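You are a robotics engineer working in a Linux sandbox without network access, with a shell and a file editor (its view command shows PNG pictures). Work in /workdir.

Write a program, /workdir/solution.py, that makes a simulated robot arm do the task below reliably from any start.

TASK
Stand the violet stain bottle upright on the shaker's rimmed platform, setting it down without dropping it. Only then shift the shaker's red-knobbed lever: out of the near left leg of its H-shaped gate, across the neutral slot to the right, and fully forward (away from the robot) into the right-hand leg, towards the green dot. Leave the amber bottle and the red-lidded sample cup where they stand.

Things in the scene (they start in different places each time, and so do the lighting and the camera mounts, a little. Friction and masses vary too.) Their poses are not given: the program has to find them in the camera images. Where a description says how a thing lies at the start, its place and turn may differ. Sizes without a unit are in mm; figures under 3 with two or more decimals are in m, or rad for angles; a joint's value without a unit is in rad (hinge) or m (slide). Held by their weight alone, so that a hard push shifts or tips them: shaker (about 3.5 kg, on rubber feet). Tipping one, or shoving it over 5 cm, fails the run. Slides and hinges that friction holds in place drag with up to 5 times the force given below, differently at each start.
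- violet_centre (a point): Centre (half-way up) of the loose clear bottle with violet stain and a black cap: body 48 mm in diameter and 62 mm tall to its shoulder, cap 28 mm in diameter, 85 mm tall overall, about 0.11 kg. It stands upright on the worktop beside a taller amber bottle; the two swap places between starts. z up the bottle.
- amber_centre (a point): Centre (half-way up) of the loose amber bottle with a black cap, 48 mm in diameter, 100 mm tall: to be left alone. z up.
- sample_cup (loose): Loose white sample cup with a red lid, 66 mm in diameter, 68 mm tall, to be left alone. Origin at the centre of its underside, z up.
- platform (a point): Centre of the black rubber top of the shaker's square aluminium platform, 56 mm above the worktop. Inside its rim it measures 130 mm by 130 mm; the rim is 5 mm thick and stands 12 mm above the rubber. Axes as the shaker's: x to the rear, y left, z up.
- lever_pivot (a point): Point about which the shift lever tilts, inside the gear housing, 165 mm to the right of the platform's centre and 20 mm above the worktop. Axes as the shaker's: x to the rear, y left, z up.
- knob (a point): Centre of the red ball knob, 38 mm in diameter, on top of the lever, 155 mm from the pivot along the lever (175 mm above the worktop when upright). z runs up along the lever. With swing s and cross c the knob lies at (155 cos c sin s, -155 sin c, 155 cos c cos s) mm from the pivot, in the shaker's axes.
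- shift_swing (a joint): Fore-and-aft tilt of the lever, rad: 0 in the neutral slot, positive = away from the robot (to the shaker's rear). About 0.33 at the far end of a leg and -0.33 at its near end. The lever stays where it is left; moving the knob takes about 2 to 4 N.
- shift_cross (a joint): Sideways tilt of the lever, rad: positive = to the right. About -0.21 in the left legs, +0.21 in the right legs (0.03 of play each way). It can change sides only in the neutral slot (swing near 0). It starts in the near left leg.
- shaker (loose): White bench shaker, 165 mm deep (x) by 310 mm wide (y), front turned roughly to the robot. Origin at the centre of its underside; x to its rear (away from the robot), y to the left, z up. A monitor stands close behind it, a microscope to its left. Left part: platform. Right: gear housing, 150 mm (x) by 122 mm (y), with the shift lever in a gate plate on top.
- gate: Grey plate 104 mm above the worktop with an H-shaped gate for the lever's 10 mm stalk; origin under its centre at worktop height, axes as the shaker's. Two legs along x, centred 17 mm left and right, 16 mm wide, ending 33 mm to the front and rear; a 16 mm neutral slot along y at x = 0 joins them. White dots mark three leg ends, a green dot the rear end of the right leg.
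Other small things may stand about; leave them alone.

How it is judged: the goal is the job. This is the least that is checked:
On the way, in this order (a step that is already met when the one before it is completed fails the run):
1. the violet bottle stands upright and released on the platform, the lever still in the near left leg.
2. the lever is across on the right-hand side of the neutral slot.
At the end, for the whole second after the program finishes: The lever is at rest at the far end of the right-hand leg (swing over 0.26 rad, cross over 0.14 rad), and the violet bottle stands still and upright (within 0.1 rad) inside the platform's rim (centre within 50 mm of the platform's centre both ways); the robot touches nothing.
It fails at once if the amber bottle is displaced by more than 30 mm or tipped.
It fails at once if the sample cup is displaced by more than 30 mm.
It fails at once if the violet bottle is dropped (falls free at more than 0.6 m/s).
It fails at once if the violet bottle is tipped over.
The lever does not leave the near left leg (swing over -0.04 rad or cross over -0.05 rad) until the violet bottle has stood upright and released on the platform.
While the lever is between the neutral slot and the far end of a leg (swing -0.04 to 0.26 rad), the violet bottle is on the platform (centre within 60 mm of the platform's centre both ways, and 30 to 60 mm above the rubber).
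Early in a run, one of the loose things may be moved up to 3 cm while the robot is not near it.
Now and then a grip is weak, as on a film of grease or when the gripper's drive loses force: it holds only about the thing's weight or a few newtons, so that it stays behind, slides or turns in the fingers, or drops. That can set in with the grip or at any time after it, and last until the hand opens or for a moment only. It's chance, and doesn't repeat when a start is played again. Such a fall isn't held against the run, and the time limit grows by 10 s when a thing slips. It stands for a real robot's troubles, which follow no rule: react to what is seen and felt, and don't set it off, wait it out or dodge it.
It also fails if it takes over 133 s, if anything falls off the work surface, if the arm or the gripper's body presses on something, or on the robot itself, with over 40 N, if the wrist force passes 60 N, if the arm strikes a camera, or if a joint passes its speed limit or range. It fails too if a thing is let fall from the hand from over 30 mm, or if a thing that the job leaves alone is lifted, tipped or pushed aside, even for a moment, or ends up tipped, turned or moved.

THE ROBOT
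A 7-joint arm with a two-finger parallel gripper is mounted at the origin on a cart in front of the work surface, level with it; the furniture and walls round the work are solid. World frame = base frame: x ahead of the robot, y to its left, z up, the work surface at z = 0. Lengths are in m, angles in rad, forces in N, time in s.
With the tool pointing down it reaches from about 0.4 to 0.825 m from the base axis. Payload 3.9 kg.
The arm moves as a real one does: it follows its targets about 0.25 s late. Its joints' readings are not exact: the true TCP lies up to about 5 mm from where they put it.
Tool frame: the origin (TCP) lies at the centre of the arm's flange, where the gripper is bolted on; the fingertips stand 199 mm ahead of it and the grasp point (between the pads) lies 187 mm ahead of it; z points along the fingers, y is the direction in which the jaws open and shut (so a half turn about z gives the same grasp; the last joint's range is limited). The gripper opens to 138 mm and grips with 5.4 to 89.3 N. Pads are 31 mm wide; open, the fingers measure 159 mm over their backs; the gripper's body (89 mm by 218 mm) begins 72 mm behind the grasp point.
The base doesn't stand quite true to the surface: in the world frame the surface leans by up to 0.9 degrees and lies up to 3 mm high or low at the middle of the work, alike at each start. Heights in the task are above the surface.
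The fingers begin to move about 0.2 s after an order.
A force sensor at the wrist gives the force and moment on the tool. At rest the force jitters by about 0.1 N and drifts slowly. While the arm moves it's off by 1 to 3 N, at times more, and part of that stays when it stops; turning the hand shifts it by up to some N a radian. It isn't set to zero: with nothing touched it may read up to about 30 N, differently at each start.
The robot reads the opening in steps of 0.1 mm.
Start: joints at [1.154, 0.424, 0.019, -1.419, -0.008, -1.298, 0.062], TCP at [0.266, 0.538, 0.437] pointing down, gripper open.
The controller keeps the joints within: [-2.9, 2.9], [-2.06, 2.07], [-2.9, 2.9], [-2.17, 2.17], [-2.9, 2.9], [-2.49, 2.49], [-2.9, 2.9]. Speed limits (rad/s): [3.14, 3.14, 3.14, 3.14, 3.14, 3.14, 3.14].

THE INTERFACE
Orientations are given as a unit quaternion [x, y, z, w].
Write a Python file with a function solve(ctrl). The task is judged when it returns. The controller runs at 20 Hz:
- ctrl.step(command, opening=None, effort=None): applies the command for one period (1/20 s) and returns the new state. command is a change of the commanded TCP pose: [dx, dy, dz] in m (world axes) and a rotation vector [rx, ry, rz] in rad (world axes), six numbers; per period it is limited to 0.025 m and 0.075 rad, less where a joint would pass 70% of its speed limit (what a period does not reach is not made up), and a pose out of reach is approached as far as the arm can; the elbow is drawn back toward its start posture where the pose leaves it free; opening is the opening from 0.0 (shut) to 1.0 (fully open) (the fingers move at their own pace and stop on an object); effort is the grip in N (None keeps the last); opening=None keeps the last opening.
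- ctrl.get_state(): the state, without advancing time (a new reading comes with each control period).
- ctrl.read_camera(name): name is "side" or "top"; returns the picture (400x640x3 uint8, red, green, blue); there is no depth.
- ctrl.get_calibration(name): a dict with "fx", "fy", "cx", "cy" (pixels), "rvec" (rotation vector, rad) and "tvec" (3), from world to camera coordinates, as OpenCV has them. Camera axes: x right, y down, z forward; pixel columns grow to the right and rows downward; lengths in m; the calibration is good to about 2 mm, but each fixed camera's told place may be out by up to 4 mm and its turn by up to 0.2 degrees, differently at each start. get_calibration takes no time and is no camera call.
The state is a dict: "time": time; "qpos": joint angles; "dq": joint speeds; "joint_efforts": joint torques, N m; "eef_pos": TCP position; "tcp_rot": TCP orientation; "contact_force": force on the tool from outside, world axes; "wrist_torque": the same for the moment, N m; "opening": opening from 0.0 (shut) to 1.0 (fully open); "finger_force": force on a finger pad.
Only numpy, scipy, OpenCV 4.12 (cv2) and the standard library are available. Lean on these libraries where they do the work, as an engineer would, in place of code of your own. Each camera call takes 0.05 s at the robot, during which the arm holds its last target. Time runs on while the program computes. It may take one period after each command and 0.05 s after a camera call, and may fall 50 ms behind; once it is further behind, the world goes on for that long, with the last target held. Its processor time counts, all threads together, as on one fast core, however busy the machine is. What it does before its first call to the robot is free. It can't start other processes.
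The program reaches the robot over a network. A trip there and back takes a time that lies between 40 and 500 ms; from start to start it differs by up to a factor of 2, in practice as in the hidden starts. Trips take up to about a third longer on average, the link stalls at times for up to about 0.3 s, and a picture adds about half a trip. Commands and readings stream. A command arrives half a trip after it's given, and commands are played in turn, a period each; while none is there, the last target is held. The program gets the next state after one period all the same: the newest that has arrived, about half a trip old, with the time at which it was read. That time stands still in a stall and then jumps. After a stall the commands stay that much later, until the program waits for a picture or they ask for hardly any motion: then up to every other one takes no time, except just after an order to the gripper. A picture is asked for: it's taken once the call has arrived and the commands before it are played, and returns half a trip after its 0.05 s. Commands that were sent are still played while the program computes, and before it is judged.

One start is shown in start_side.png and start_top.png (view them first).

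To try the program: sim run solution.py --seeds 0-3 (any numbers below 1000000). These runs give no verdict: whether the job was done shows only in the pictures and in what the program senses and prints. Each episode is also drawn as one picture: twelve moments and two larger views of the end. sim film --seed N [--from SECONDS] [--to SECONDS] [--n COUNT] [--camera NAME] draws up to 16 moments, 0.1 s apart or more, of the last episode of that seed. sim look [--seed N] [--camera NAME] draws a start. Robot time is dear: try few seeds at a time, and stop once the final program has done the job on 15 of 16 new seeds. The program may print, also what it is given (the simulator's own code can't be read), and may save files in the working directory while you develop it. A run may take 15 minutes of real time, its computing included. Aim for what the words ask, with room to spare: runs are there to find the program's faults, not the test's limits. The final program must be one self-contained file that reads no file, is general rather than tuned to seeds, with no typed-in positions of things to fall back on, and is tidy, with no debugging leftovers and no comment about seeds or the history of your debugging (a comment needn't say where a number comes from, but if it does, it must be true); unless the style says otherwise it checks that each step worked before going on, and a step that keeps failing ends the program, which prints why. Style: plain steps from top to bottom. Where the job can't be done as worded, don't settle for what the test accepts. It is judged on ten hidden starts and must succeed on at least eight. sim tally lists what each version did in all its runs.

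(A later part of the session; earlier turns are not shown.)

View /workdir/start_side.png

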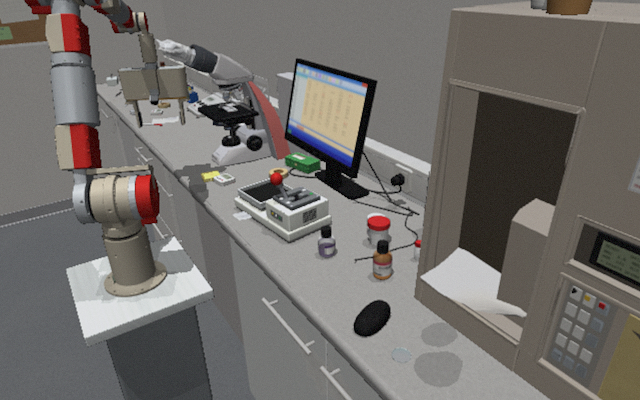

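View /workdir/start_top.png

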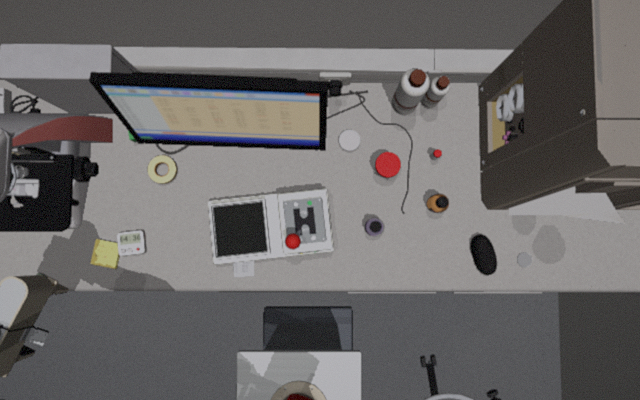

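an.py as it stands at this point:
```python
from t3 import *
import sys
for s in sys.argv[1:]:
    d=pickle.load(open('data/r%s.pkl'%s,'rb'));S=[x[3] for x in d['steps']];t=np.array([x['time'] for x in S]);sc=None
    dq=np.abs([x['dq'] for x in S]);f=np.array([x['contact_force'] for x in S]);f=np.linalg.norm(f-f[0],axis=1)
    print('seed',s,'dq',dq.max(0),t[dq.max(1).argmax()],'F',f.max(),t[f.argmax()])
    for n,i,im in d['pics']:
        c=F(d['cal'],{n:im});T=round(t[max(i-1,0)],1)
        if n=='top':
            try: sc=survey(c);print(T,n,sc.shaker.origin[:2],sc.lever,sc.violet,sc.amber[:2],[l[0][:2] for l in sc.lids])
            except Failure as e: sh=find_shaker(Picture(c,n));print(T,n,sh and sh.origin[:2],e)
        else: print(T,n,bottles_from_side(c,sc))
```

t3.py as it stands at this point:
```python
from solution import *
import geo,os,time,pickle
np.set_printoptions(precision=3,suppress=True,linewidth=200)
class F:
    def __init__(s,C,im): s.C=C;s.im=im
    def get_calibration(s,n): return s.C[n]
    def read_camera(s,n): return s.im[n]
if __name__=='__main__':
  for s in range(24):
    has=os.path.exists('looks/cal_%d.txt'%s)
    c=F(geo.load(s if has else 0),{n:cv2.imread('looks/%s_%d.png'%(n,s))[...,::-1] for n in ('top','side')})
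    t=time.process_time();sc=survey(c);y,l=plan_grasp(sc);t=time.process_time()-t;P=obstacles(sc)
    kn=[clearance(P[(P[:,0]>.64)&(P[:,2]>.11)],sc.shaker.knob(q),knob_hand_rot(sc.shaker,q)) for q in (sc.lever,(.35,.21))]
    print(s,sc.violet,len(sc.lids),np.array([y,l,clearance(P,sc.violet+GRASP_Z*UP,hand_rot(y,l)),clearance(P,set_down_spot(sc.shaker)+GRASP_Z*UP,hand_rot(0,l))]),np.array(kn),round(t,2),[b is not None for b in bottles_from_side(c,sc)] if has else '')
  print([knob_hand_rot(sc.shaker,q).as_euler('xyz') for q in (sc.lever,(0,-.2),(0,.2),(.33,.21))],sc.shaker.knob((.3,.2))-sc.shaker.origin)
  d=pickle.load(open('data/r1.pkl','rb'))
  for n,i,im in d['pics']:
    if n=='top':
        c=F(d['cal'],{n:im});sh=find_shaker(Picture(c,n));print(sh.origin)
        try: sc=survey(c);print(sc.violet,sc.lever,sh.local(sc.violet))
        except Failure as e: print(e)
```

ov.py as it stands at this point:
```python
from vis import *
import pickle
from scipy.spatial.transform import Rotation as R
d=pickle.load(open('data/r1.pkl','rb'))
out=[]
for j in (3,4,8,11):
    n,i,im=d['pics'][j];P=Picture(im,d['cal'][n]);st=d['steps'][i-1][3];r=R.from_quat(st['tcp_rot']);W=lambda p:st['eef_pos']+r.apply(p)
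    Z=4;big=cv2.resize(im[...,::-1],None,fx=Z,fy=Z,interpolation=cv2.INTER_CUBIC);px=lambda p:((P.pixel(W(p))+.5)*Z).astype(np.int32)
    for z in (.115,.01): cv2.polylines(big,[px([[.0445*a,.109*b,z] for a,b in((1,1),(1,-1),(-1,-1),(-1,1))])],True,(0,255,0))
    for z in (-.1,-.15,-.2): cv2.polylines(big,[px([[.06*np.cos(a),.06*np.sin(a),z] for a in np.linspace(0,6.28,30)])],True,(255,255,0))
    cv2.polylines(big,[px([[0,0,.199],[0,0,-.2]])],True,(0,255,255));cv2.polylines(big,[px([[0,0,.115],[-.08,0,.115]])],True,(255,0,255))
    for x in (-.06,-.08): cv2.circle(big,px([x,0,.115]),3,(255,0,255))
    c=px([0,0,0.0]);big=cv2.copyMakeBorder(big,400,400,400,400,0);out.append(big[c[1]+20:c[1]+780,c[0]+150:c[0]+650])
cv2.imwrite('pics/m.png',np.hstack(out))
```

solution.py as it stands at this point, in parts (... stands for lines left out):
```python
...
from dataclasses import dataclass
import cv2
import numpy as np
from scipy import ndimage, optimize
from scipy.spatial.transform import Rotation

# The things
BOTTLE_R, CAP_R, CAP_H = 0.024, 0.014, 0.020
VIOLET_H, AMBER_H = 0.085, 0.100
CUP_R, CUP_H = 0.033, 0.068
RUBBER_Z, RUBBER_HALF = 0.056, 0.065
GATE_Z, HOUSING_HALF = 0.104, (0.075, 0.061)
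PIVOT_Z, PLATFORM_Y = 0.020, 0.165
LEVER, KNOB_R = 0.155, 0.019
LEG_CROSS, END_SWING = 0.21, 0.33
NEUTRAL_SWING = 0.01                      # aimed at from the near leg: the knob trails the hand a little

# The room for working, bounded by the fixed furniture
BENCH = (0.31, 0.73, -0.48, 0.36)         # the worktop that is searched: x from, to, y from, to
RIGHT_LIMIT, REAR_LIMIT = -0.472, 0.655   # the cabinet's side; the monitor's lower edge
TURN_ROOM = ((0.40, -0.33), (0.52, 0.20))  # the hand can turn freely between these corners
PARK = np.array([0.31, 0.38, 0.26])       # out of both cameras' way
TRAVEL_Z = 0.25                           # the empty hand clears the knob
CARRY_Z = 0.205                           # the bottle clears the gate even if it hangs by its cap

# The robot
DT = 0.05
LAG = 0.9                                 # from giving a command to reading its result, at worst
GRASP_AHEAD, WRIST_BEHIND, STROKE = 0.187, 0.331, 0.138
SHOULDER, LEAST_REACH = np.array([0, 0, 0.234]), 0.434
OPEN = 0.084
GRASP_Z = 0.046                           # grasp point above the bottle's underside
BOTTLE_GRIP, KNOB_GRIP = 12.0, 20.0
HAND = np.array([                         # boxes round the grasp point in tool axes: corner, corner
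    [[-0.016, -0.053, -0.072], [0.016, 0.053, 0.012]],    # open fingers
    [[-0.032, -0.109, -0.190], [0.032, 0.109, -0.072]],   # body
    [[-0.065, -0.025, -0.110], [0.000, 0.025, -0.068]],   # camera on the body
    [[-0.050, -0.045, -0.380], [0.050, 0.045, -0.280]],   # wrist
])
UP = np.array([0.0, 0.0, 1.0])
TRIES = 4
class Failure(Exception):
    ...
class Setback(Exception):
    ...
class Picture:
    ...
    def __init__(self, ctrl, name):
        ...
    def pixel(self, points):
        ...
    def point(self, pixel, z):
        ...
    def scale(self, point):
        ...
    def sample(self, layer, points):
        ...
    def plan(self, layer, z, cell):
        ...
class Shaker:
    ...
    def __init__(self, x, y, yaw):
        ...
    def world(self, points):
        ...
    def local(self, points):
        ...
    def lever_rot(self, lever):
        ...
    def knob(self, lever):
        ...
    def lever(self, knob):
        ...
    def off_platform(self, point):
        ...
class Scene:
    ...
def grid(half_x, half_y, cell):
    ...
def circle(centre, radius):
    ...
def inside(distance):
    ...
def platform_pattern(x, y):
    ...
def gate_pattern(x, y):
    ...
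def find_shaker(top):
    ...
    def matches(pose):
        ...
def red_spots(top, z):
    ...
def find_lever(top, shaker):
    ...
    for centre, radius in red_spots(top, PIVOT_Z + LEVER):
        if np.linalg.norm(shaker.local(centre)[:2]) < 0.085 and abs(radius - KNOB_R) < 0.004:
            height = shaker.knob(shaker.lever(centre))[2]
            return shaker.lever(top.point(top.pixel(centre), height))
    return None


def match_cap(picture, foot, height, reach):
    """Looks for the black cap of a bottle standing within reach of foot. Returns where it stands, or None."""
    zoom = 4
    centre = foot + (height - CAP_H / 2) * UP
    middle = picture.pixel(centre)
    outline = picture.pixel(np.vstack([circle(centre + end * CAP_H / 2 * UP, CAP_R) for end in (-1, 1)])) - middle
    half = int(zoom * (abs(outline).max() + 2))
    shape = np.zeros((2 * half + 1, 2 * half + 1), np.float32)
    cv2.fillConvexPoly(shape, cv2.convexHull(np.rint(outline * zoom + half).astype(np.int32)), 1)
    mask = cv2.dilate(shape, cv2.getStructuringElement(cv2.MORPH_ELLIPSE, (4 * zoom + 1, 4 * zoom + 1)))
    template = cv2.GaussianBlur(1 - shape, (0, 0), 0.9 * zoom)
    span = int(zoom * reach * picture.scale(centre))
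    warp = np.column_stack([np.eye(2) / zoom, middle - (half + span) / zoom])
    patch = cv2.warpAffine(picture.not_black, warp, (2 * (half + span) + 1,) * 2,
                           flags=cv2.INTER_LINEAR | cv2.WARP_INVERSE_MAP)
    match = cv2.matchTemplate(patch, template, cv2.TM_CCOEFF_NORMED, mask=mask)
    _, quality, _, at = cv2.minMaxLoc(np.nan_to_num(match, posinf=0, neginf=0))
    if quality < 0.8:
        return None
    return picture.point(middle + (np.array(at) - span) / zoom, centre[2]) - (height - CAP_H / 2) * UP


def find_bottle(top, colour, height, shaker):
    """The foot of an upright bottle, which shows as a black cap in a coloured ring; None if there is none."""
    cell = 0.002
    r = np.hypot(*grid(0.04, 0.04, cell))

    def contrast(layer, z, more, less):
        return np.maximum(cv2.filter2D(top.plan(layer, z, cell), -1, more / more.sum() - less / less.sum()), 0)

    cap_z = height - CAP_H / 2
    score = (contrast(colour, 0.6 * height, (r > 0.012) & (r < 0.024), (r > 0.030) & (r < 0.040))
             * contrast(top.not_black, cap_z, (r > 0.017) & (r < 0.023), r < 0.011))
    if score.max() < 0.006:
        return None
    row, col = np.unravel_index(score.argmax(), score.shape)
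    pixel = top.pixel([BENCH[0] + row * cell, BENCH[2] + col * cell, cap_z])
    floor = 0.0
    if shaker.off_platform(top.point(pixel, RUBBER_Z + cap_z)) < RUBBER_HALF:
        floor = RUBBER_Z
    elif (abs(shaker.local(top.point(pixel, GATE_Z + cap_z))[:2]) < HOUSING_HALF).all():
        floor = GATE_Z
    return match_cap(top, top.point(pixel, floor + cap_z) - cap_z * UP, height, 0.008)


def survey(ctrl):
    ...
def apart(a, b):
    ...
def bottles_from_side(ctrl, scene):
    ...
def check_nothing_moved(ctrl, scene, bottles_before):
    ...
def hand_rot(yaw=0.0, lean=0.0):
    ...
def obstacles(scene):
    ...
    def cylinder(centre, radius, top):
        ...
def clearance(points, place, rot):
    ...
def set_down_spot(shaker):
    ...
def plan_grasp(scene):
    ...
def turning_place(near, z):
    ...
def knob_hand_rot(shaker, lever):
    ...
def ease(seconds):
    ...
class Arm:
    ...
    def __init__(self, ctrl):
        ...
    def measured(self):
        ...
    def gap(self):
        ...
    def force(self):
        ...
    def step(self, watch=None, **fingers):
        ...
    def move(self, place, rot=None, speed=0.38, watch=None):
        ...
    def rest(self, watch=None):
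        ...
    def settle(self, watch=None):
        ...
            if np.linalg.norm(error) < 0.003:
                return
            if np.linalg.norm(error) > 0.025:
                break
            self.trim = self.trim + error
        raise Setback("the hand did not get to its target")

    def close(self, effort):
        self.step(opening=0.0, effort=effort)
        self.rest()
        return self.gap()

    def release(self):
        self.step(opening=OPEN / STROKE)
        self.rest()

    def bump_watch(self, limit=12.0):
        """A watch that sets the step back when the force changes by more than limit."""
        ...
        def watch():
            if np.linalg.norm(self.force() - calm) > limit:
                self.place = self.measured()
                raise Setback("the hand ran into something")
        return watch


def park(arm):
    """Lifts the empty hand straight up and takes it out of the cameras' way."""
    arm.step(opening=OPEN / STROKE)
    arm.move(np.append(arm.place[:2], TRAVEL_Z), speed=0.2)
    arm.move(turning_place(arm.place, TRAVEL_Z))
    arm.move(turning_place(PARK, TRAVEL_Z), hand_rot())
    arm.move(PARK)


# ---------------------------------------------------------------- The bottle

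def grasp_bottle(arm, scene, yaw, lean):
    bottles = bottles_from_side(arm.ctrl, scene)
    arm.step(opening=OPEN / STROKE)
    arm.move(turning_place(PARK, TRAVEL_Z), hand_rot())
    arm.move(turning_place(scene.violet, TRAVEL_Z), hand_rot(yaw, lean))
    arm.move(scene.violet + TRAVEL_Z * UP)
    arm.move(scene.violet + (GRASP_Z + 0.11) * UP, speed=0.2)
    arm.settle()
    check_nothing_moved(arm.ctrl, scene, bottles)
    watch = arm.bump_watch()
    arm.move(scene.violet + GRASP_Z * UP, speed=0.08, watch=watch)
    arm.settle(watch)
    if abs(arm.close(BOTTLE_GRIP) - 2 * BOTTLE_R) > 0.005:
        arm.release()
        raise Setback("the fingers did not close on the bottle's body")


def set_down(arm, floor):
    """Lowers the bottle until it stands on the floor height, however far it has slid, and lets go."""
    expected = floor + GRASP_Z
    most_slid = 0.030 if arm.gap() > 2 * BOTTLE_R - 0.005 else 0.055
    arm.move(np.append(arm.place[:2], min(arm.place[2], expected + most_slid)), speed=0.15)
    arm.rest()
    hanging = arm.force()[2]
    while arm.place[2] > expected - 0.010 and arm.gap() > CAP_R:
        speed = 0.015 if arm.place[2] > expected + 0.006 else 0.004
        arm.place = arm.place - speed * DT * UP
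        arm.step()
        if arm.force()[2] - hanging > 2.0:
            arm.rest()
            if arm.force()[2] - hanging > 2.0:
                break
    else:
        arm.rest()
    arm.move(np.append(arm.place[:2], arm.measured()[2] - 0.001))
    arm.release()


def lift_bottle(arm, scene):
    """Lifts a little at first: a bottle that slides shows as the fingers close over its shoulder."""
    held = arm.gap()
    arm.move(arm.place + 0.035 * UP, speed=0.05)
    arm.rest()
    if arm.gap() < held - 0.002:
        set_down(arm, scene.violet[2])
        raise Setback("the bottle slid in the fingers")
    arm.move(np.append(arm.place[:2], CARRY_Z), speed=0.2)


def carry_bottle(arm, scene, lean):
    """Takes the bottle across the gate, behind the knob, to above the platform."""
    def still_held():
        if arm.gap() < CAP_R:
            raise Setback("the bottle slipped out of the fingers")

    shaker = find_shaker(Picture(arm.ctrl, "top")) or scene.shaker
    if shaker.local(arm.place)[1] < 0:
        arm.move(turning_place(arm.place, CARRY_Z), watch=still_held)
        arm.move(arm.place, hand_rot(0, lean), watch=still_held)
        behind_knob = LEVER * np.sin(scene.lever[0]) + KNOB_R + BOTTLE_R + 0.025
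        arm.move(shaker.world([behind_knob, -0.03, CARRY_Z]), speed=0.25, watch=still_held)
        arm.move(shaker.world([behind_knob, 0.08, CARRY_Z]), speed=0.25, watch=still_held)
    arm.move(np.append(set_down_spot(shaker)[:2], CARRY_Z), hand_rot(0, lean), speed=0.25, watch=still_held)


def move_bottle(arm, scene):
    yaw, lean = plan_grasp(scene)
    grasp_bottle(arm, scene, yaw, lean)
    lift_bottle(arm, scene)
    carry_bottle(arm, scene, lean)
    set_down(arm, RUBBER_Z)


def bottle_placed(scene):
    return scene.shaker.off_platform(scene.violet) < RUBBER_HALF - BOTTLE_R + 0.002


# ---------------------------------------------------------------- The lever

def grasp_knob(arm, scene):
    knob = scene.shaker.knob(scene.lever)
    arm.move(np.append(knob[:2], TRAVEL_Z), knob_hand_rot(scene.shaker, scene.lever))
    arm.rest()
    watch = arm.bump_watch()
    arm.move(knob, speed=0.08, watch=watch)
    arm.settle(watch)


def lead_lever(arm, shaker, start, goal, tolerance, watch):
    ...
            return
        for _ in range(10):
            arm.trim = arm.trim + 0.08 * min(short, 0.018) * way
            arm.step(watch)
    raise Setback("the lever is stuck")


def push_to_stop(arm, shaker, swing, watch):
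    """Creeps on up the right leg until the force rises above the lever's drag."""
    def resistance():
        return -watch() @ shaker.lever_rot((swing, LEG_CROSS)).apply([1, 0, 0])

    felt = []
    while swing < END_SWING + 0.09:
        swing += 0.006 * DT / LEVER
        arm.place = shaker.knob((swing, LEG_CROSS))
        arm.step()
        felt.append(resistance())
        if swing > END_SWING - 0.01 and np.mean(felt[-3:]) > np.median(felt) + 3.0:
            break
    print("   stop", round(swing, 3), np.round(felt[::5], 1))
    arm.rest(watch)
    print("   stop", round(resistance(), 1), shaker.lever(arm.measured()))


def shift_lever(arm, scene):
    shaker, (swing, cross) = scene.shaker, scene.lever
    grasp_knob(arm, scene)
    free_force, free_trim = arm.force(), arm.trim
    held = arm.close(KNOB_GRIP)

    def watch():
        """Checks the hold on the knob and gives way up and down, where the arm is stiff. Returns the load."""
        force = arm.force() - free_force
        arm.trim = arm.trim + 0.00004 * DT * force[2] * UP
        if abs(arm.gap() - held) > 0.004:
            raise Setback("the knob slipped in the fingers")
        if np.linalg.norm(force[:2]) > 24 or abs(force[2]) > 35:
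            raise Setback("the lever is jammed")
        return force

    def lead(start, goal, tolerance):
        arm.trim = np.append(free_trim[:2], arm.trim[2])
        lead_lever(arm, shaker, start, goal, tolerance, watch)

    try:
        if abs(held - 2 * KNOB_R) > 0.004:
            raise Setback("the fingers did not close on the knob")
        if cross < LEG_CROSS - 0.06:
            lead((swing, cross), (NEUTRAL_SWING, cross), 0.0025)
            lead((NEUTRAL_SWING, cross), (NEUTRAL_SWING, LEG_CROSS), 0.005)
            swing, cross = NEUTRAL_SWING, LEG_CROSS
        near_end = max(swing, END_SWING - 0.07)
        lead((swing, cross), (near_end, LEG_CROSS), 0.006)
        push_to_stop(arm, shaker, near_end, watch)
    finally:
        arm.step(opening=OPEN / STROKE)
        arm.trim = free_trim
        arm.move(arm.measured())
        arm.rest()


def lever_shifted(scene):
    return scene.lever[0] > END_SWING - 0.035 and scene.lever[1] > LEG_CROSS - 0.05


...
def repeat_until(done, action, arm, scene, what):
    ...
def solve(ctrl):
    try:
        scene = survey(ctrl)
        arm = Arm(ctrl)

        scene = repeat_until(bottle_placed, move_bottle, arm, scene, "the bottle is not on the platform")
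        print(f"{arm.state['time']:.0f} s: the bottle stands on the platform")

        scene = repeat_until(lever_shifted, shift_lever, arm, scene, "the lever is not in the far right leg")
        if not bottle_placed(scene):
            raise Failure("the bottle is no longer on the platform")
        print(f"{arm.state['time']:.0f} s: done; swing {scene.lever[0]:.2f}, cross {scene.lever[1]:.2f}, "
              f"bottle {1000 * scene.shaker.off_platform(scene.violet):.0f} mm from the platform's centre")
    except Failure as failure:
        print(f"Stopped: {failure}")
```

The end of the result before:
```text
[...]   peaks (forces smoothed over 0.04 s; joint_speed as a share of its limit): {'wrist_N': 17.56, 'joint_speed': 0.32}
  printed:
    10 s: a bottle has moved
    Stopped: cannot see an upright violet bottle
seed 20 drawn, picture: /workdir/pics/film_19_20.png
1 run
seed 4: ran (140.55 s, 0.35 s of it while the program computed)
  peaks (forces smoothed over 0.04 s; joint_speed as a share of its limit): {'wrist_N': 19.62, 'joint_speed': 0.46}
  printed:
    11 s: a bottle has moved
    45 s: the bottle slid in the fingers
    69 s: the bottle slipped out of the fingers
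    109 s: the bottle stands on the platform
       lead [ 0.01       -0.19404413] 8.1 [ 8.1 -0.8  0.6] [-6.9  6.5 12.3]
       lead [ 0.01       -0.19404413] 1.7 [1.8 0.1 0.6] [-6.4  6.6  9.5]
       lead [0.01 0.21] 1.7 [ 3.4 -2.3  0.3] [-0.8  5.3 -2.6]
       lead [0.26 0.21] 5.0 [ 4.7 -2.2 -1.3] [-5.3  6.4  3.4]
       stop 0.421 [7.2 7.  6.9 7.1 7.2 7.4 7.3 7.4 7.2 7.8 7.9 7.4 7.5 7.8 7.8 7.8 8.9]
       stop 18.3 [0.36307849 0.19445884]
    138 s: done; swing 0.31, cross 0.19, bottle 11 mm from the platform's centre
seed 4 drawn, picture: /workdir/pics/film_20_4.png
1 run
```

```bash
cd /workdir; python3 an.py 20 4 | sed 's/array//g'; python3 plot.py 4 25 75; python3 -c "
import pickle,cv2
d=pickle.load(open('data/r20.pkl','rb'));cv2.imwrite('pics/m.png',cv2.resize(d['pics'][-1][2][120:300,120:480,::-1],None,fx=4,fy=4,interpolation=cv2.INTER_CUBIC))"; sim film --seed 4 --from 62 --to 71 --n 16
```

View /workdir/pics/m.png

View /workdir/pics/p.png

```text
seed 20 dq [0.833 0.399 0.437 0.519 0.147 0.406 1.005] 5.725 F 17.51718595607326 44.2
1.5 top [0.557 0.04 ] [-0.23  -0.211] [ 0.397 -0.341 -0.   ] [ 0.586 -0.387] [([ 0.643, -0.253]), ([ 0.657, -0.357])]
1.5 side [([ 0.396, -0.343, -0.   ]), ([ 0.584, -0.389,  0.   ])]
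10.2 side [([ 0.378, -0.351, -0.   ]), ([ 0.584, -0.389,  0.   ])]
15.3 top [0.557 0.04 ] [-0.23  -0.211] [ 0.379 -0.35  -0.   ] [ 0.586 -0.387] [([ 0.643, -0.253]), ([ 0.657, -0.357])]
15.3 side [([ 0.378, -0.352, -0.   ]), ([ 0.584, -0.389,  0.   ])]
22.9 side [([ 0.378, -0.351, -0.   ]), ([ 0.584, -0.389,  0.   ])]
22.9 top [0.557 0.039] cannot see an upright violet bottle
32.0 top [0.556 0.04 ] cannot see an upright violet bottle
49.0 top [0.557 0.04 ] cannot see an upright violet bottle
49.0 top [0.557 0.04 ] cannot see an upright violet bottle
49.0 top [0.557 0.04 ] cannot see an upright violet bottle
49.0 top [0.557 0.04 ] cannot see an upright violet bottle
seed 4 dq [0.804 0.337 0.415 0.436 0.271 0.453 1.457] 78.9333 F 21.035210548154712 132.7167
1.5 top [ 0.442 -0.077] [-0.182 -0.194] [ 0.493 -0.363 -0.   ] [ 0.44  -0.281] [([ 0.681, -0.209]), ([ 0.652, -0.35 ])]
1.5 side [([ 0.493, -0.372, -0.   ]), ([ 0.439, -0.29 ,  0.   ])]
11.0 side [([ 0.484, -0.356, -0.   ]), ([ 0.439, -0.29 ,  0.   ])]
16.4 top [ 0.442 -0.077] [-0.181 -0.194] [ 0.484 -0.347 -0.   ] [ 0.44  -0.281] [([ 0.681, -0.209]), ([ 0.652, -0.35 ])]
16.4 side [([ 0.484, -0.356, -0.   ]), ([ 0.439, -0.29 ,  0.   ])]
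26.8 side [([ 0.484, -0.356, -0.   ]), ([ 0.439, -0.29 ,  0.   ])]
26.8 top [ 0.442 -0.077] [-0.184 -0.195] [ 0.484 -0.348 -0.   ] [ 0.44  -0.282] [([ 0.681, -0.209]), ([ 0.652, -0.35 ]), ([ 0.541, -0.369]), ([ 0.423, -0.403])]
51.2 top [ 0.442 -0.077] [-0.183 -0.194] [ 0.476 -0.341 -0.   ] [ 0.44  -0.281] [([ 0.681, -0.209]), ([ 0.652, -0.35 ])]
51.2 side [([ 0.476, -0.351, -0.   ]), ([ 0.439, -0.289,  0.   ])]
59.2 side [([ 0.477, -0.35 , -0.   ]), ([ 0.44 , -0.289,  0.   ])]
59.2 top [ 0.442 -0.077] [-0.182 -0.193] [ 0.475 -0.341 -0.   ] [ 0.44  -0.282] [([ 0.681, -0.209]), ([ 0.652, -0.35 ]), ([ 0.531, -0.36 ]), ([ 0.414, -0.392])]
68.2 top [ 0.443 -0.077] [-0.185 -0.194] [ 0.466 -0.344 -0.   ] [ 0.44  -0.282] [([ 0.681, -0.209]), ([ 0.652, -0.35 ]), ([ 0.532, -0.368]), ([ 0.404, -0.399])]
73.9 top [ 0.442 -0.077] [-0.183 -0.194] [ 0.467 -0.342 -0.   ] [ 0.44  -0.281] [([ 0.681, -0.209]), ([ 0.652, -0.35 ])]
73.9 side [([ 0.466, -0.352, -0.   ]), ([ 0.439, -0.289,  0.   ])]
82.0 side [([ 0.467, -0.351, -0.   ]), ([ 0.44 , -0.289,  0.   ])]
82.0 top [ 0.442 -0.077] [-0.183 -0.195] [ 0.465 -0.342 -0.   ] [ 0.44  -0.282] [([ 0.681, -0.209]), ([ 0.652, -0.35 ]), ([ 0.519, -0.363]), ([ 0.401, -0.394])]
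91.0 top [ 0.443 -0.077] cannot see an upright violet bottle
108.9 top [ 0.442 -0.077] [-0.183 -0.194] [0.473 0.096 0.056] [ 0.44  -0.281] [([ 0.681, -0.209]), ([ 0.652, -0.35 ])]
138.0 top [ 0.443 -0.077] [0.308 0.195] [0.473 0.096 0.056] [ 0.44  -0.281] [([ 0.681, -0.209]), ([ 0.652, -0.35 ])]
picture: /workdir/pics/part_0_4.png
```

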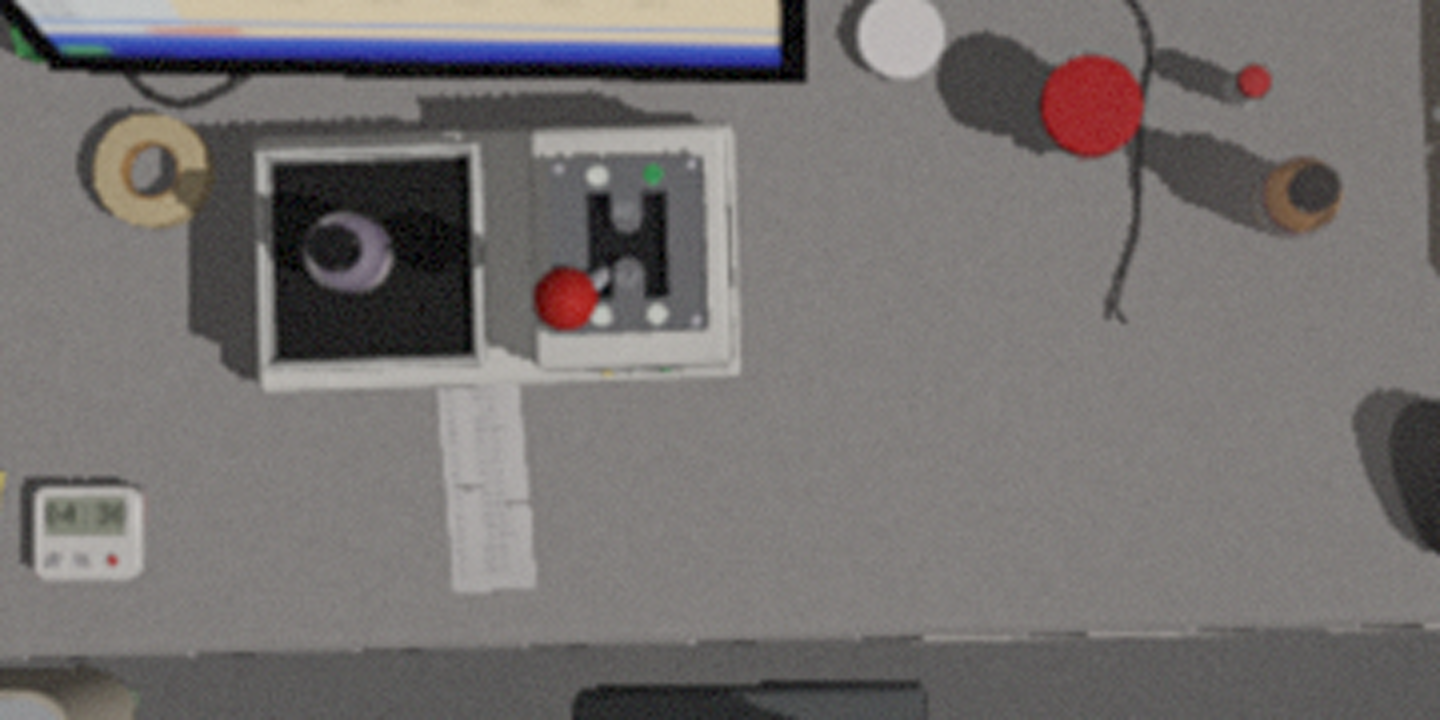

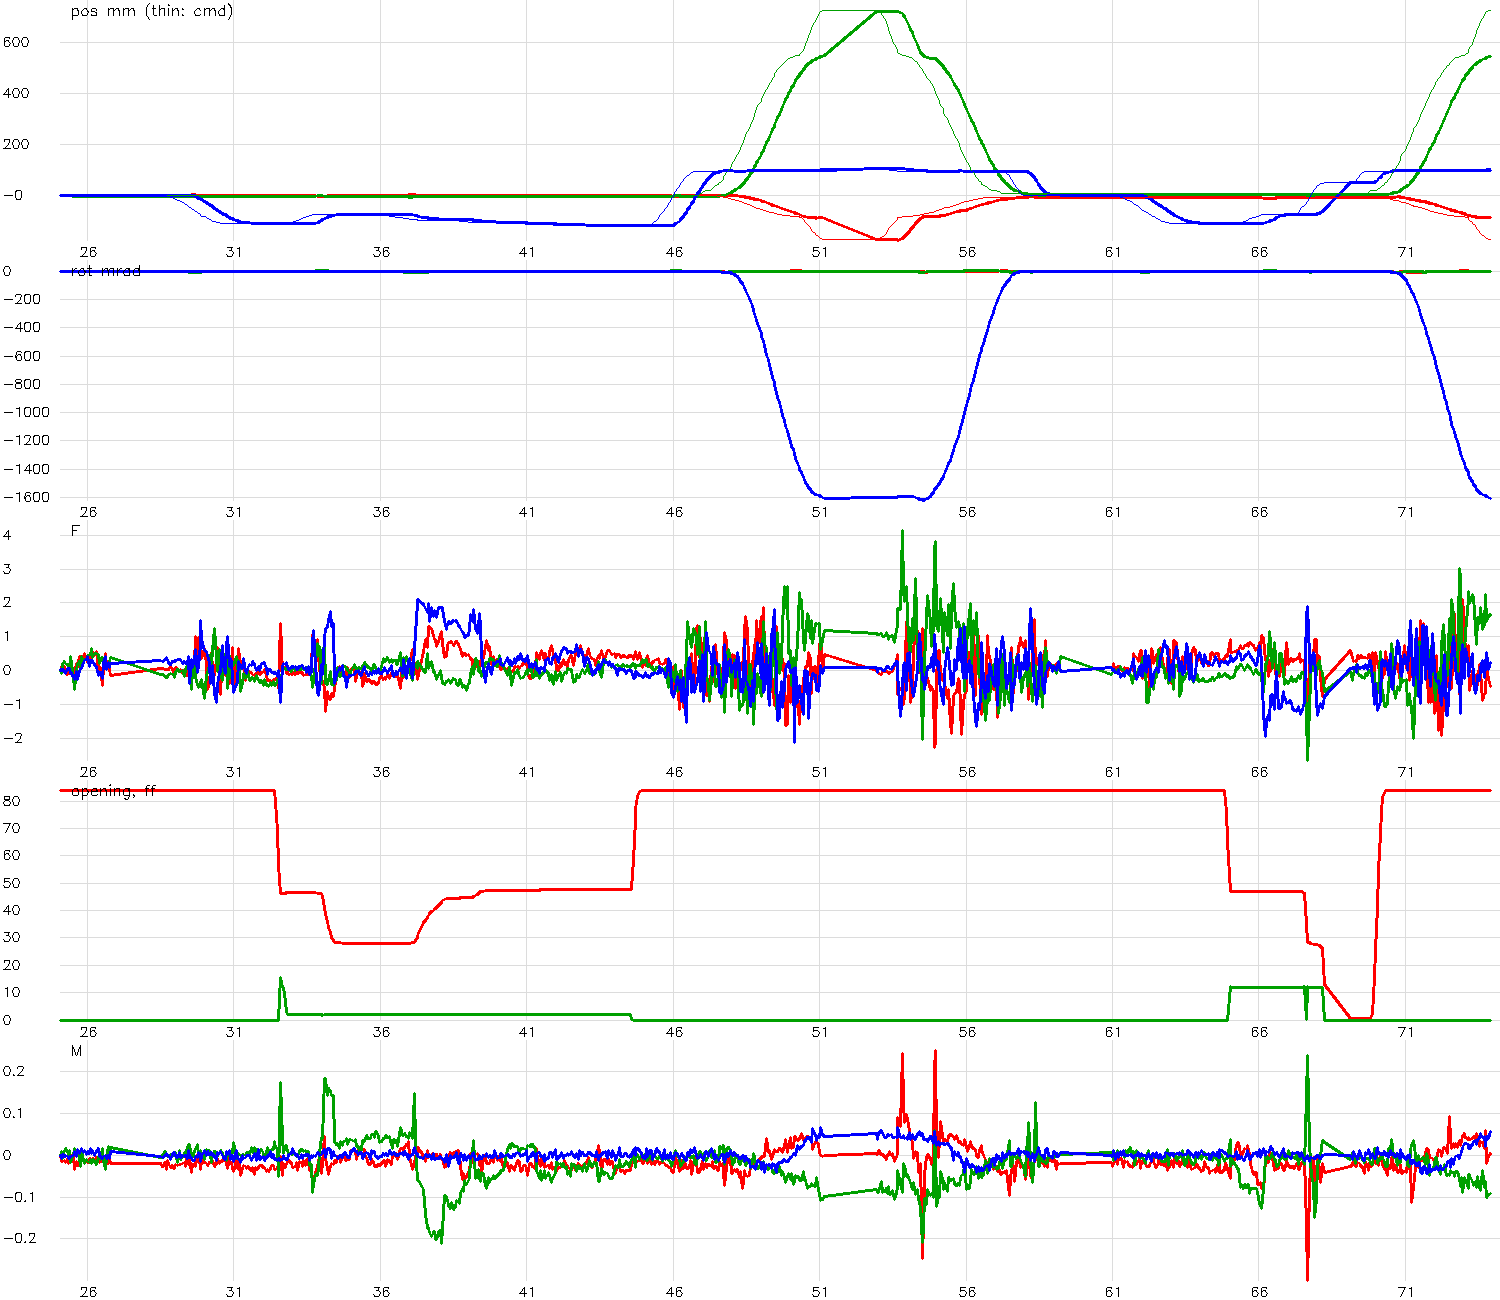

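```bash
cd /workdir; python3 - <<'E'
import pickle,numpy as np
S=[x[3] for x in pickle.load(open('data/r4.pkl','rb'))['steps']]
for s in S:
    t=s['time']
    if 33.6<t<34.7 or 67.3<t<68.4: print(round(t,2),round((s['eef_pos'][2]-.187)*1000,1),round(s['opening']*138,1),round(s['finger_force'],1))
print([(round((s['eef_pos'][2]-.187)*1000),round(s['opening']*138,1)) for s in S if 37<s['time']<41][::4])
for k in (1,3,4,9,13,16,17,20):
    S=[x[3] for x in pickle.load(open('data/r%d.pkl'%k,'rb'))['steps']]
    for i,s in enumerate(S[30:],30):
        if s['eef_pos'][1]>0 and .045<s['opening']*.138<.049 and s['eef_pos'][2]<.31 and s['contact_force'][2]-S[i-25]['contact_force'][2]>2.5: print(k,'touch',round(s['eef_pos'][2]-.187,4));break
E
```

View /workdir/pics/part_0_4.png

```text
33.63 47.5 46.5 2.0
33.68 47.5 46.5 2.0
33.72 47.5 46.5 2.0
33.77 47.5 46.5 2.0
33.85 49.3 46.4 2.0
33.89 51.1 46.4 2.0
33.93 53.4 46.4 2.0
33.98 56.6 46.2 2.0
34.03 59.9 45.1 1.6
34.1 64.4 41.0 2.1
34.14 67.0 38.6 2.0
34.19 69.7 36.1 2.0
34.24 72.1 33.8 2.0
34.29 74.3 31.8 2.0
34.34 76.2 30.0 2.0
34.38 77.6 28.9 1.9
34.43 78.8 28.4 1.9
34.49 79.8 28.2 2.0
34.55 80.6 28.2 2.0
34.59 81.0 28.2 2.0
34.64 81.4 28.2 2.0
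67.31 82.2 47.1 12.0
67.35 82.3 47.1 12.0
67.4 82.3 47.1 12.0
67.42 82.3 47.1 12.0
67.47 82.4 47.1 12.0
67.56 82.5 46.1 12.1
67.62 82.7 35.2 0.2
67.67 83.1 28.4 12.2
67.72 82.9 28.2 12.0
67.77 83.0 28.1 12.0
67.8 83.0 28.0 12.0
67.85 82.9 27.7 12.0
67.91 83.0 27.7 12.0
67.97 83.2 27.5 12.0
68.02 84.2 27.5 12.0
68.07 86.4 27.3 12.0
68.12 89.8 27.0 12.0
68.17 95.1 26.3 11.9
68.22 101.1 13.2 0.0
[(80, 28.2), (75, 30.7), (70, 35.4), (67, 38.9), (65, 40.8), (63, 43.0), (61, 44.4), (61, 44.4), (61, 44.4), (61, 44.6), (61, 44.6), (58, 45.8), (56, 46.9), (53, 47.3), (52, 47.5), (51, 47.5), (51, 47.5), (50, 47.5), (49, 47.5), (49, 47.5)]
1 touch 0.1044
3 touch 0.1037
4 touch 0.1058
9 touch 0.1094
13 touch 0.1061
16 touch 0.1033
17 touch 0.1065
20 touch 0.1074
```

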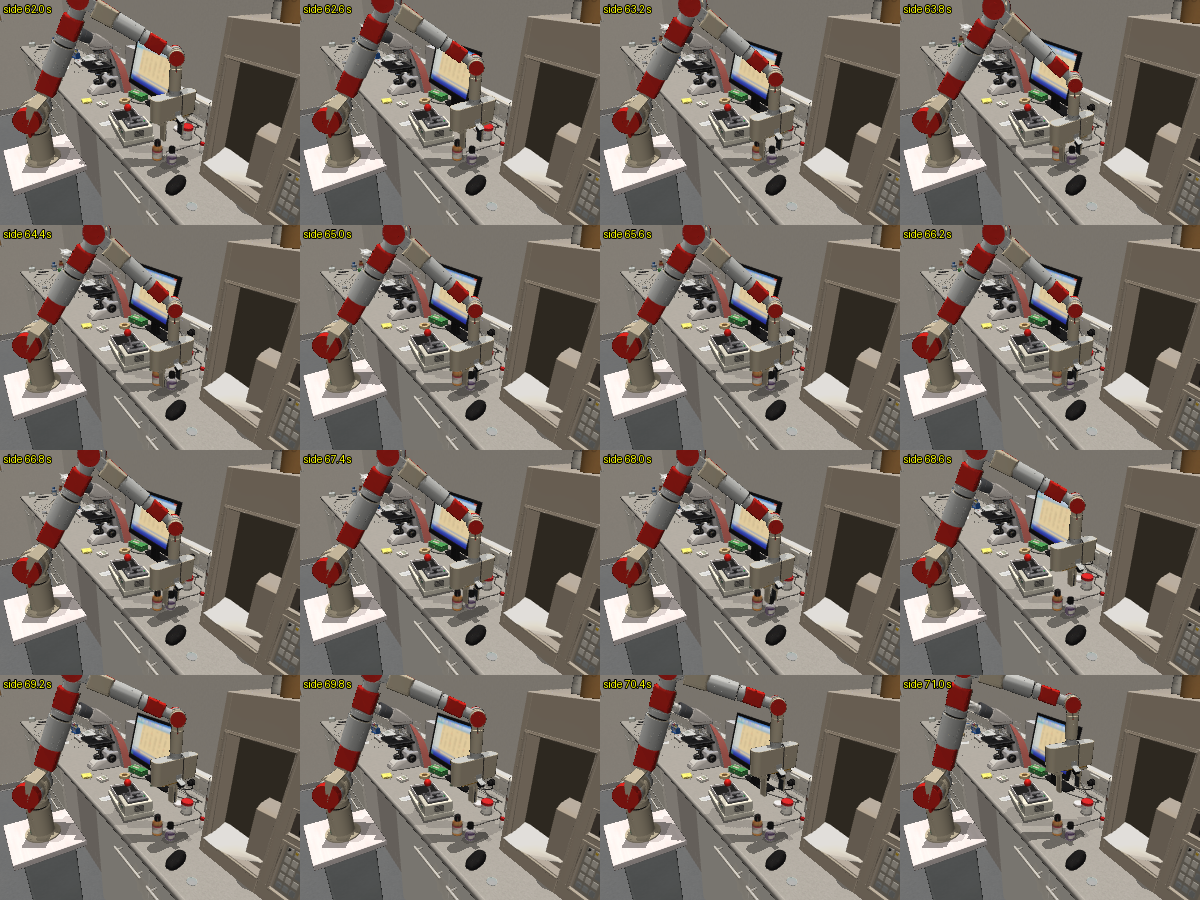

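```bash
cd /workdir; python3 - <<'E'
s=open('solution.py').read()
def rep(a,b):
    global s
    assert s.count(a)==1,(a,s.count(a)); s=s.replace(a,b)
def block(a,b,new):
    global s
    i=s.index(a);j=s.index(b,i);s=s[:i]+new+s[j:]
rep("PARK = np.array([0.31, 0.38, 0.26])       # out of both cameras' way\n","PARKS = np.array([[0.31, -0.42, 0.28],    # places that leave the cameras a clear view\n                  [0.31, 0.38, 0.26]])\n")
rep("GRASP_Z = 0.046 ","GRASP_Z = 0.043 ")
rep("12.0, 20.0","9.0, 20.0")
rep("GRASP_AHEAD, WRIST_BEHIND, STROKE = 0.187, 0.331, 0.138","GRASP_AHEAD, TIP_AHEAD, WRIST_BEHIND, STROKE = 0.187, 0.012, 0.331, 0.138")
rep("VIOLET_H, AMBER_H = 0.085, 0.100\n","VIOLET_H, AMBER_H = 0.085, 0.100\nTAPER_Z = (0.046, 0.066)                  # the violet bottle narrows from body to cap between these heights\n")
block("def match_cap","def find_bottle",'''def match_cap(picture, foot, height, reach, on_black=False):
    """Looks for the black cap of a bottle standing within reach of foot. Returns where it stands, or None."""
    zoom = 4
    centre = foot + (height - CAP_H / 2) * UP
    middle = picture.pixel(centre)
    half = int(zoom * (1.3 * CAP_R * picture.scale(centre) + 3))

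    def silhouette(radius, bottom, top):
        outline = picture.pixel(np.vstack([circle(foot + z * UP, radius) for z in (bottom, top)])) - middle
        hull = cv2.convexHull(np.rint(outline * zoom + half).astype(np.int32))
        return cv2.fillConvexPoly(np.zeros((2 * half + 1, 2 * half + 1), np.float32), hull, 1)

    cap = silhouette(CAP_R, height - CAP_H, height)
    lighter = silhouette(BOTTLE_R, 0, 0.6 * height) if on_black else 1
    template = cv2.GaussianBlur((1 - cap) * lighter, (0, 0), 0.9 * zoom)
    mask = cv2.dilate(cap, cv2.getStructuringElement(cv2.MORPH_ELLIPSE, (4 * zoom + 1, 4 * zoom + 1)))
    span = int(zoom * reach * picture.scale(centre))
    warp = np.column_stack([np.eye(2) / zoom, middle - (half + span) / zoom])
    patch = cv2.warpAffine(picture.not_black, warp, (2 * (half + span) + 1,) * 2,
                           flags=cv2.INTER_LINEAR | cv2.WARP_INVERSE_MAP)
    match = cv2.matchTemplate(patch, template, cv2.TM_CCOEFF_NORMED, mask=mask)
    _, quality, _, at = cv2.minMaxLoc(np.nan_to_num(match, posinf=0, neginf=0))
    if quality < 0.75:
        return None
    return picture.point(middle + (np.array(at) - span) / zoom, centre[2]) - (height - CAP_H / 2) * UP


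''')
rep("- cap_z * UP, height, 0.008)","- cap_z * UP, height, 0.008, floor == RUBBER_Z)")
block("    def close(self","    def release",'''    def gripping(self, effort):
        return self.state["finger_force"] > 0.6 * effort

    def grasp(self, width, effort, what):
        """Closes on a thing of this width; opens and closes again if the fingers don't press on it."""
        for _ in range(TRIES):
            self.step(opening=0.0, effort=effort)
            self.rest()
            fits = abs(self.gap() - width) < 0.005
            if fits and self.gripping(effort):
                return
            self.release()
            if not fits:
                break
            print(f"{self.state['time']:.0f} s: weak grip on {what}")
        raise Setback(f"the fingers did not get hold of {what}")

''')
block("def park(arm)","# ---------------------------------------------------------------- The bottle",'''def park(arm):
    """Lifts the empty hand straight up and takes it out of the cameras' way, to the nearer side."""
    arm.step(opening=OPEN / STROKE)
    arm.move(np.append(arm.place[:2], TRAVEL_Z), speed=0.25)
    arm.move(turning_place(arm.place, TRAVEL_Z))
    arm.move(PARKS[0] if arm.place[1] < -0.2 else PARKS[1], hand_rot())


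''')
block("def grasp_bottle","def move_bottle",'''def grasp_bottle(arm, scene, yaw, lean):
    bottles = bottles_from_side(arm.ctrl, scene)
    arm.move(turning_place(scene.violet, TRAVEL_Z), hand_rot(yaw, lean))
    arm.move(scene.violet * [1, 1, 0] + TRAVEL_Z * UP)
    arm.move(scene.violet + (GRASP_Z + 0.11) * UP, speed=0.2)
    arm.settle()
    check_nothing_moved(arm.ctrl, scene, bottles)
    watch = arm.bump_watch()
    arm.move(scene.violet + GRASP_Z * UP, speed=0.09, watch=watch)
    arm.settle(watch)
    arm.grasp(2 * BOTTLE_R, BOTTLE_GRIP, "the bottle")


def hanging_length(arm):
    """How far at least the bottle hangs below the grasp point. If it slides, the fingers close over its taper."""
    if arm.gap() > 2 * BOTTLE_R - 0.003:
        return GRASP_Z
    return TIP_AHEAD + np.interp(arm.gap() / 2, [CAP_R, BOTTLE_R], TAPER_Z[::-1])


def set_down(arm, floor):
    """Lowers the bottle until it stands on the floor height, however far it has slid, and lets go."""
    above_cap = floor + VIOLET_H + TIP_AHEAD + 0.008
    if arm.place[2] > above_cap:
        arm.move(np.append(arm.place[:2], above_cap), speed=0.1)
        arm.rest()
    unloaded, hang = arm.force()[2], hanging_length(arm)
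    while arm.place[2] > floor + hang - 0.008 and arm.gap() > CAP_R:
        brisk = hang == GRASP_Z and arm.place[2] > floor + hang + 0.010
        arm.place = arm.place - (0.014 if brisk else 0.005) * DT * UP
        arm.step()
        hang = max(hang, hanging_length(arm))
        if arm.force()[2] - unloaded > 2.0:
            arm.rest()
            if arm.force()[2] - unloaded > 2.0:
                break
    else:
        arm.rest()
    arm.move(np.append(arm.place[:2], arm.measured()[2] - 0.001))
    arm.release()


def lift_bottle(arm, scene):
    """Lifts a little, checks the hold, and lifts on. Returns the shaker's pose as seen meanwhile."""
    arm.move(arm.place + 0.025 * UP, speed=0.05)
    shaker = find_shaker(Picture(arm.ctrl, "top")) or scene.shaker
    for _ in range(5):
        arm.step()
    if hanging_length(arm) > GRASP_Z or not arm.gripping(BOTTLE_GRIP):
        set_down(arm, scene.violet[2])
        raise Setback("the bottle slid in the fingers")
    arm.move(np.append(arm.place[:2], CARRY_Z), speed=0.2)
    return shaker


def carry_bottle(arm, shaker, lever, lean):
    """Takes the bottle across the gate, behind the knob, to above the platform."""
    def still_held():
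        if arm.gap() < CAP_R:
            raise Setback("the bottle slipped out of the fingers")

    def carry(place, rot=None):
        arm.move(place, rot, speed=0.25, watch=still_held)

    level = hand_rot(0, lean)
    if (level * arm.rot.inv()).magnitude() > 0.35 or arm.place[1] < TURN_ROOM[0][1] - 0.02:
        carry(turning_place(arm.place, CARRY_Z))
        carry(arm.place, level)
    behind_knob = LEVER * np.sin(lever[0]) + KNOB_R + BOTTLE_R + 0.025
    for y in (-0.03, 0.08):
        if shaker.local(arm.place)[1] < y:
            carry(shaker.world([behind_knob, y, CARRY_Z]), level)
    carry(np.append(set_down_spot(shaker)[:2], CARRY_Z), level)


''')
rep('''    lift_bottle(arm, scene)
    carry_bottle(arm, scene, lean)''','''    shaker = lift_bottle(arm, scene)
    carry_bottle(arm, shaker, scene.lever, lean)''')
rep("def grasp_knob","def reach_knob")
block("def push_to_stop","def shift_lever",'''def push_to_stop(arm, shaker, swing, watch):
    """Creeps on up the right leg until the force rises above the lever's drag."""
    felt = []
    while swing < END_SWING + 0.10:
        swing += 0.004 * DT / LEVER
        arm.place = shaker.knob((swing, LEG_CROSS))
        arm.step()
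        felt.append(-watch() @ shaker.lever_rot((swing, LEG_CROSS)).apply([1, 0, 0]))
        if swing > END_SWING + 0.01 and np.mean(felt[-3:]) > np.median(felt[-40:]) + 1.5:
            break
    print("   stop", round(swing, 3), np.round(felt[::5], 1))


''')
rep('''    grasp_knob(arm, scene)
    free_force, free_trim = arm.force(), arm.trim
    held = arm.close(KNOB_GRIP)
''','''    reach_knob(arm, scene)
    free_force, free_trim = arm.force(), arm.trim
    arm.grasp(2 * KNOB_R, KNOB_GRIP, "the knob")
    held = arm.gap()
''')
rep('''        if abs(held - 2 * KNOB_R) > 0.004:
            raise Setback("the fingers did not close on the knob")
''','')
rep("END_SWING - 0.07)","END_SWING - 0.03)")
rep("(near_end, LEG_CROSS), 0.006)","(near_end, LEG_CROSS), 0.008)")
rep("END_SWING - 0.035","END_SWING - 0.045")
rep('''        scene = survey(ctrl)
        arm = Arm(ctrl)
''','''        arm = Arm(ctrl)
        arm.step(opening=OPEN / STROKE)
        arm.move(PARKS[0], hand_rot())
        scene = survey(ctrl)
''')
rep("TRIES = 4","TRIES = 5")
open('solution.py','w').write(s)
E
sed 's/    if quality < 0.75:/    Q.append(round(quality,2))\n    if quality < 0.75:/; s/    if score.max() < 0.006:/    Q.append(round(float(score.max()),4))\n    if score.max() < 0.006:/; s/^TRIES = 5/TRIES = 1;Q=[]/' solution.py > solq.py
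cat > t4.py <<'E'
import solq,pickle,glob
from t3 import F
for f in sorted(glob.glob('data/r*.pkl')):
    d=pickle.load(open(f,'rb'));P=[p for p in d['pics'] if p[0]=='top'];o=[]
    for n,i,im in (P[0],P[-2],P[-1]):
        solq.Q.clear()
        try: sc=solq.survey(F(d['cal'],{n:im}));o.append((list(solq.Q),float(sc.violet[2].round(3))))
        except solq.Failure as e: o.append((list(solq.Q),'X'))
    print(f,o)
E
python3 t4.py; python3 t3.py | head -24 | cut -c1-100
```

```text
data/r1.pkl [([0.04, 0.99, 0.0868, 0.98], -0.0), ([0.0418, 0.99, 0.0884, 0.98], 0.056), ([0.0417, 0.98, 0.0882, 0.98], 0.056)]
data/r13.pkl [([0.0223, 0.99, 0.0564, 0.98], -0.0), ([0.0185, 0.99, 0.0554, 0.98], 0.056), ([0.0191, 0.99, 0.056, 0.98], 0.056)]
data/r16.pkl [([0.0257, 0.99, 0.0768, 0.97], -0.0), ([0.0257, 0.99, 0.077, 0.97], 0.056), ([0.0249, 0.99, 0.0761, 0.97], 0.056)]
data/r17.pkl [([0.022, 0.99, 0.053, 0.97], -0.0), ([0.0254, 0.98, 0.0528, 0.97], 0.056), ([0.0253, 0.98, 0.0524, 0.97], 0.056)]
data/r20.pkl [([0.012, 0.98, 0.0281, 0.98], -0.0), ([0.0302, 0.95, 0.0284, 0.98], 0.056), ([0.0307, 0.95, 0.0286, 0.98], 0.056)]
data/r3.pkl [([0.0302, 0.98, 0.0797, 0.98], -0.0), ([0.0348, 0.99, 0.0805, 0.98], 0.056), ([0.0359, 0.99, 0.0808, 0.98], 0.056)]
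data/r4.pkl [([0.0369, 0.99, 0.072, 0.98], -0.0), ([0.0369, 0.98, 0.0732, 0.98], 0.056), ([0.0373, 0.98, 0.073, 0.98], 0.056)]
data/r9.pkl [([0.0475, 0.99, 0.0733, 0.96], -0.0), ([0.0385, 0.99, 0.075, 0.96], 0.056), ([0.0376, 0.99, 0.0758, 0.96], 0.056)]
0 [ 0.567 -0.378 -0.   ] 2 [-1.1    0.     0.029  0.035] [0.09  0.125] 0.11 [True, True]
1 [ 0.509 -0.336 -0.   ] 2 [0.1   0.    0.027 0.028] [0.097 0.073] 0.11 [True, True]
2 [ 0.535 -0.326 -0.   ] 2 [0.    0.    0.037 0.027] [0.136 0.093] 0.11 
3 [ 0.581 -0.411 -0.   ] 2 [-1.5    0.08   0.031  0.024] [0.104 0.024] 0.11 [True, True]
4 [ 0.496 -0.342 -0.   ] 2 [-0.3    0.     0.025  0.024] [0.086 0.153] 0.11 
5 [ 0.389 -0.235 -0.   ] 2 [0.2   0.    0.028 0.026] [0.102 0.088] 0.1 
6 [ 0.415 -0.245 -0.   ] 2 [0.    0.    0.066 0.025] [0.12  0.088] 0.1 [True, True]
7 [ 0.606 -0.325 -0.   ] 2 [0.    0.    0.038 0.032] [0.13  0.043] 0.12 
8 [ 0.414 -0.28  -0.   ] 2 [0.    0.    0.09  0.029] [0.105 0.088] 0.11 
9 [ 0.438 -0.151 -0.   ] 2 [0.9   0.    0.03  0.029] [0.116 0.06 ] 0.11 [True, True]
10 [ 0.576 -0.368 -0.   ] 2 [1.1   0.    0.026 0.021] [0.085 0.147] 0.11 [True, True]
11 [ 0.481 -0.195 -0.   ] 2 [0.    0.    0.053 0.032] [0.119 0.127] 0.1 
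12 [ 0.534 -0.389 -0.   ] 2 [-1.4    0.     0.03   0.024] [0.129 0.097] 0.11 
13 [ 0.465 -0.307 -0.   ] 2 [-0.1    0.     0.017  0.025] [0.111 0.141] 0.11 [True, True]
14 [ 0.503 -0.346 -0.   ] 2 [-0.4    0.     0.033  0.027] [0.104 0.11 ] 0.11 [True, True]
15 [ 0.393 -0.257 -0.   ] 2 [0.    0.    0.061 0.022] [0.127 0.079] 0.1 
16 [ 0.594 -0.364 -0.   ] 2 [0.9   0.    0.016 0.026] [0.112 0.068] 0.1 [True, True]
17 [ 0.372 -0.345 -0.   ] 2 [0.    0.    0.081 0.025] [0.118 0.059] 0.12 [True, True]
18 [ 0.415 -0.249 -0.   ] 2 [0.    0.    0.075 0.024] [0.13  0.072] 0.11 
19 [ 0.407 -0.136 -0.   ] 2 [ 0.    -0.08   0.042  0.036] [0.139 0.084] 0.1 
20 [ 0.397 -0.341 -0.   ] 2 [0.    0.    0.093 0.023] [0.115 0.031] 0.1 [True, True]
21 [ 0.433 -0.233 -0.   ] 2 [0.    0.    0.082 0.025] [0.141 0.08 ] 0.1 
22 [ 0.419 -0.213 -0.   ] 2 [0.    0.    0.061 0.024] [0.114 0.072] 0.09 
23 [ 0.526 -0.388 -0.   ] 2 [-1.3    0.     0.029  0.026] [0.113 0.089] 0.1 [True, True]
```

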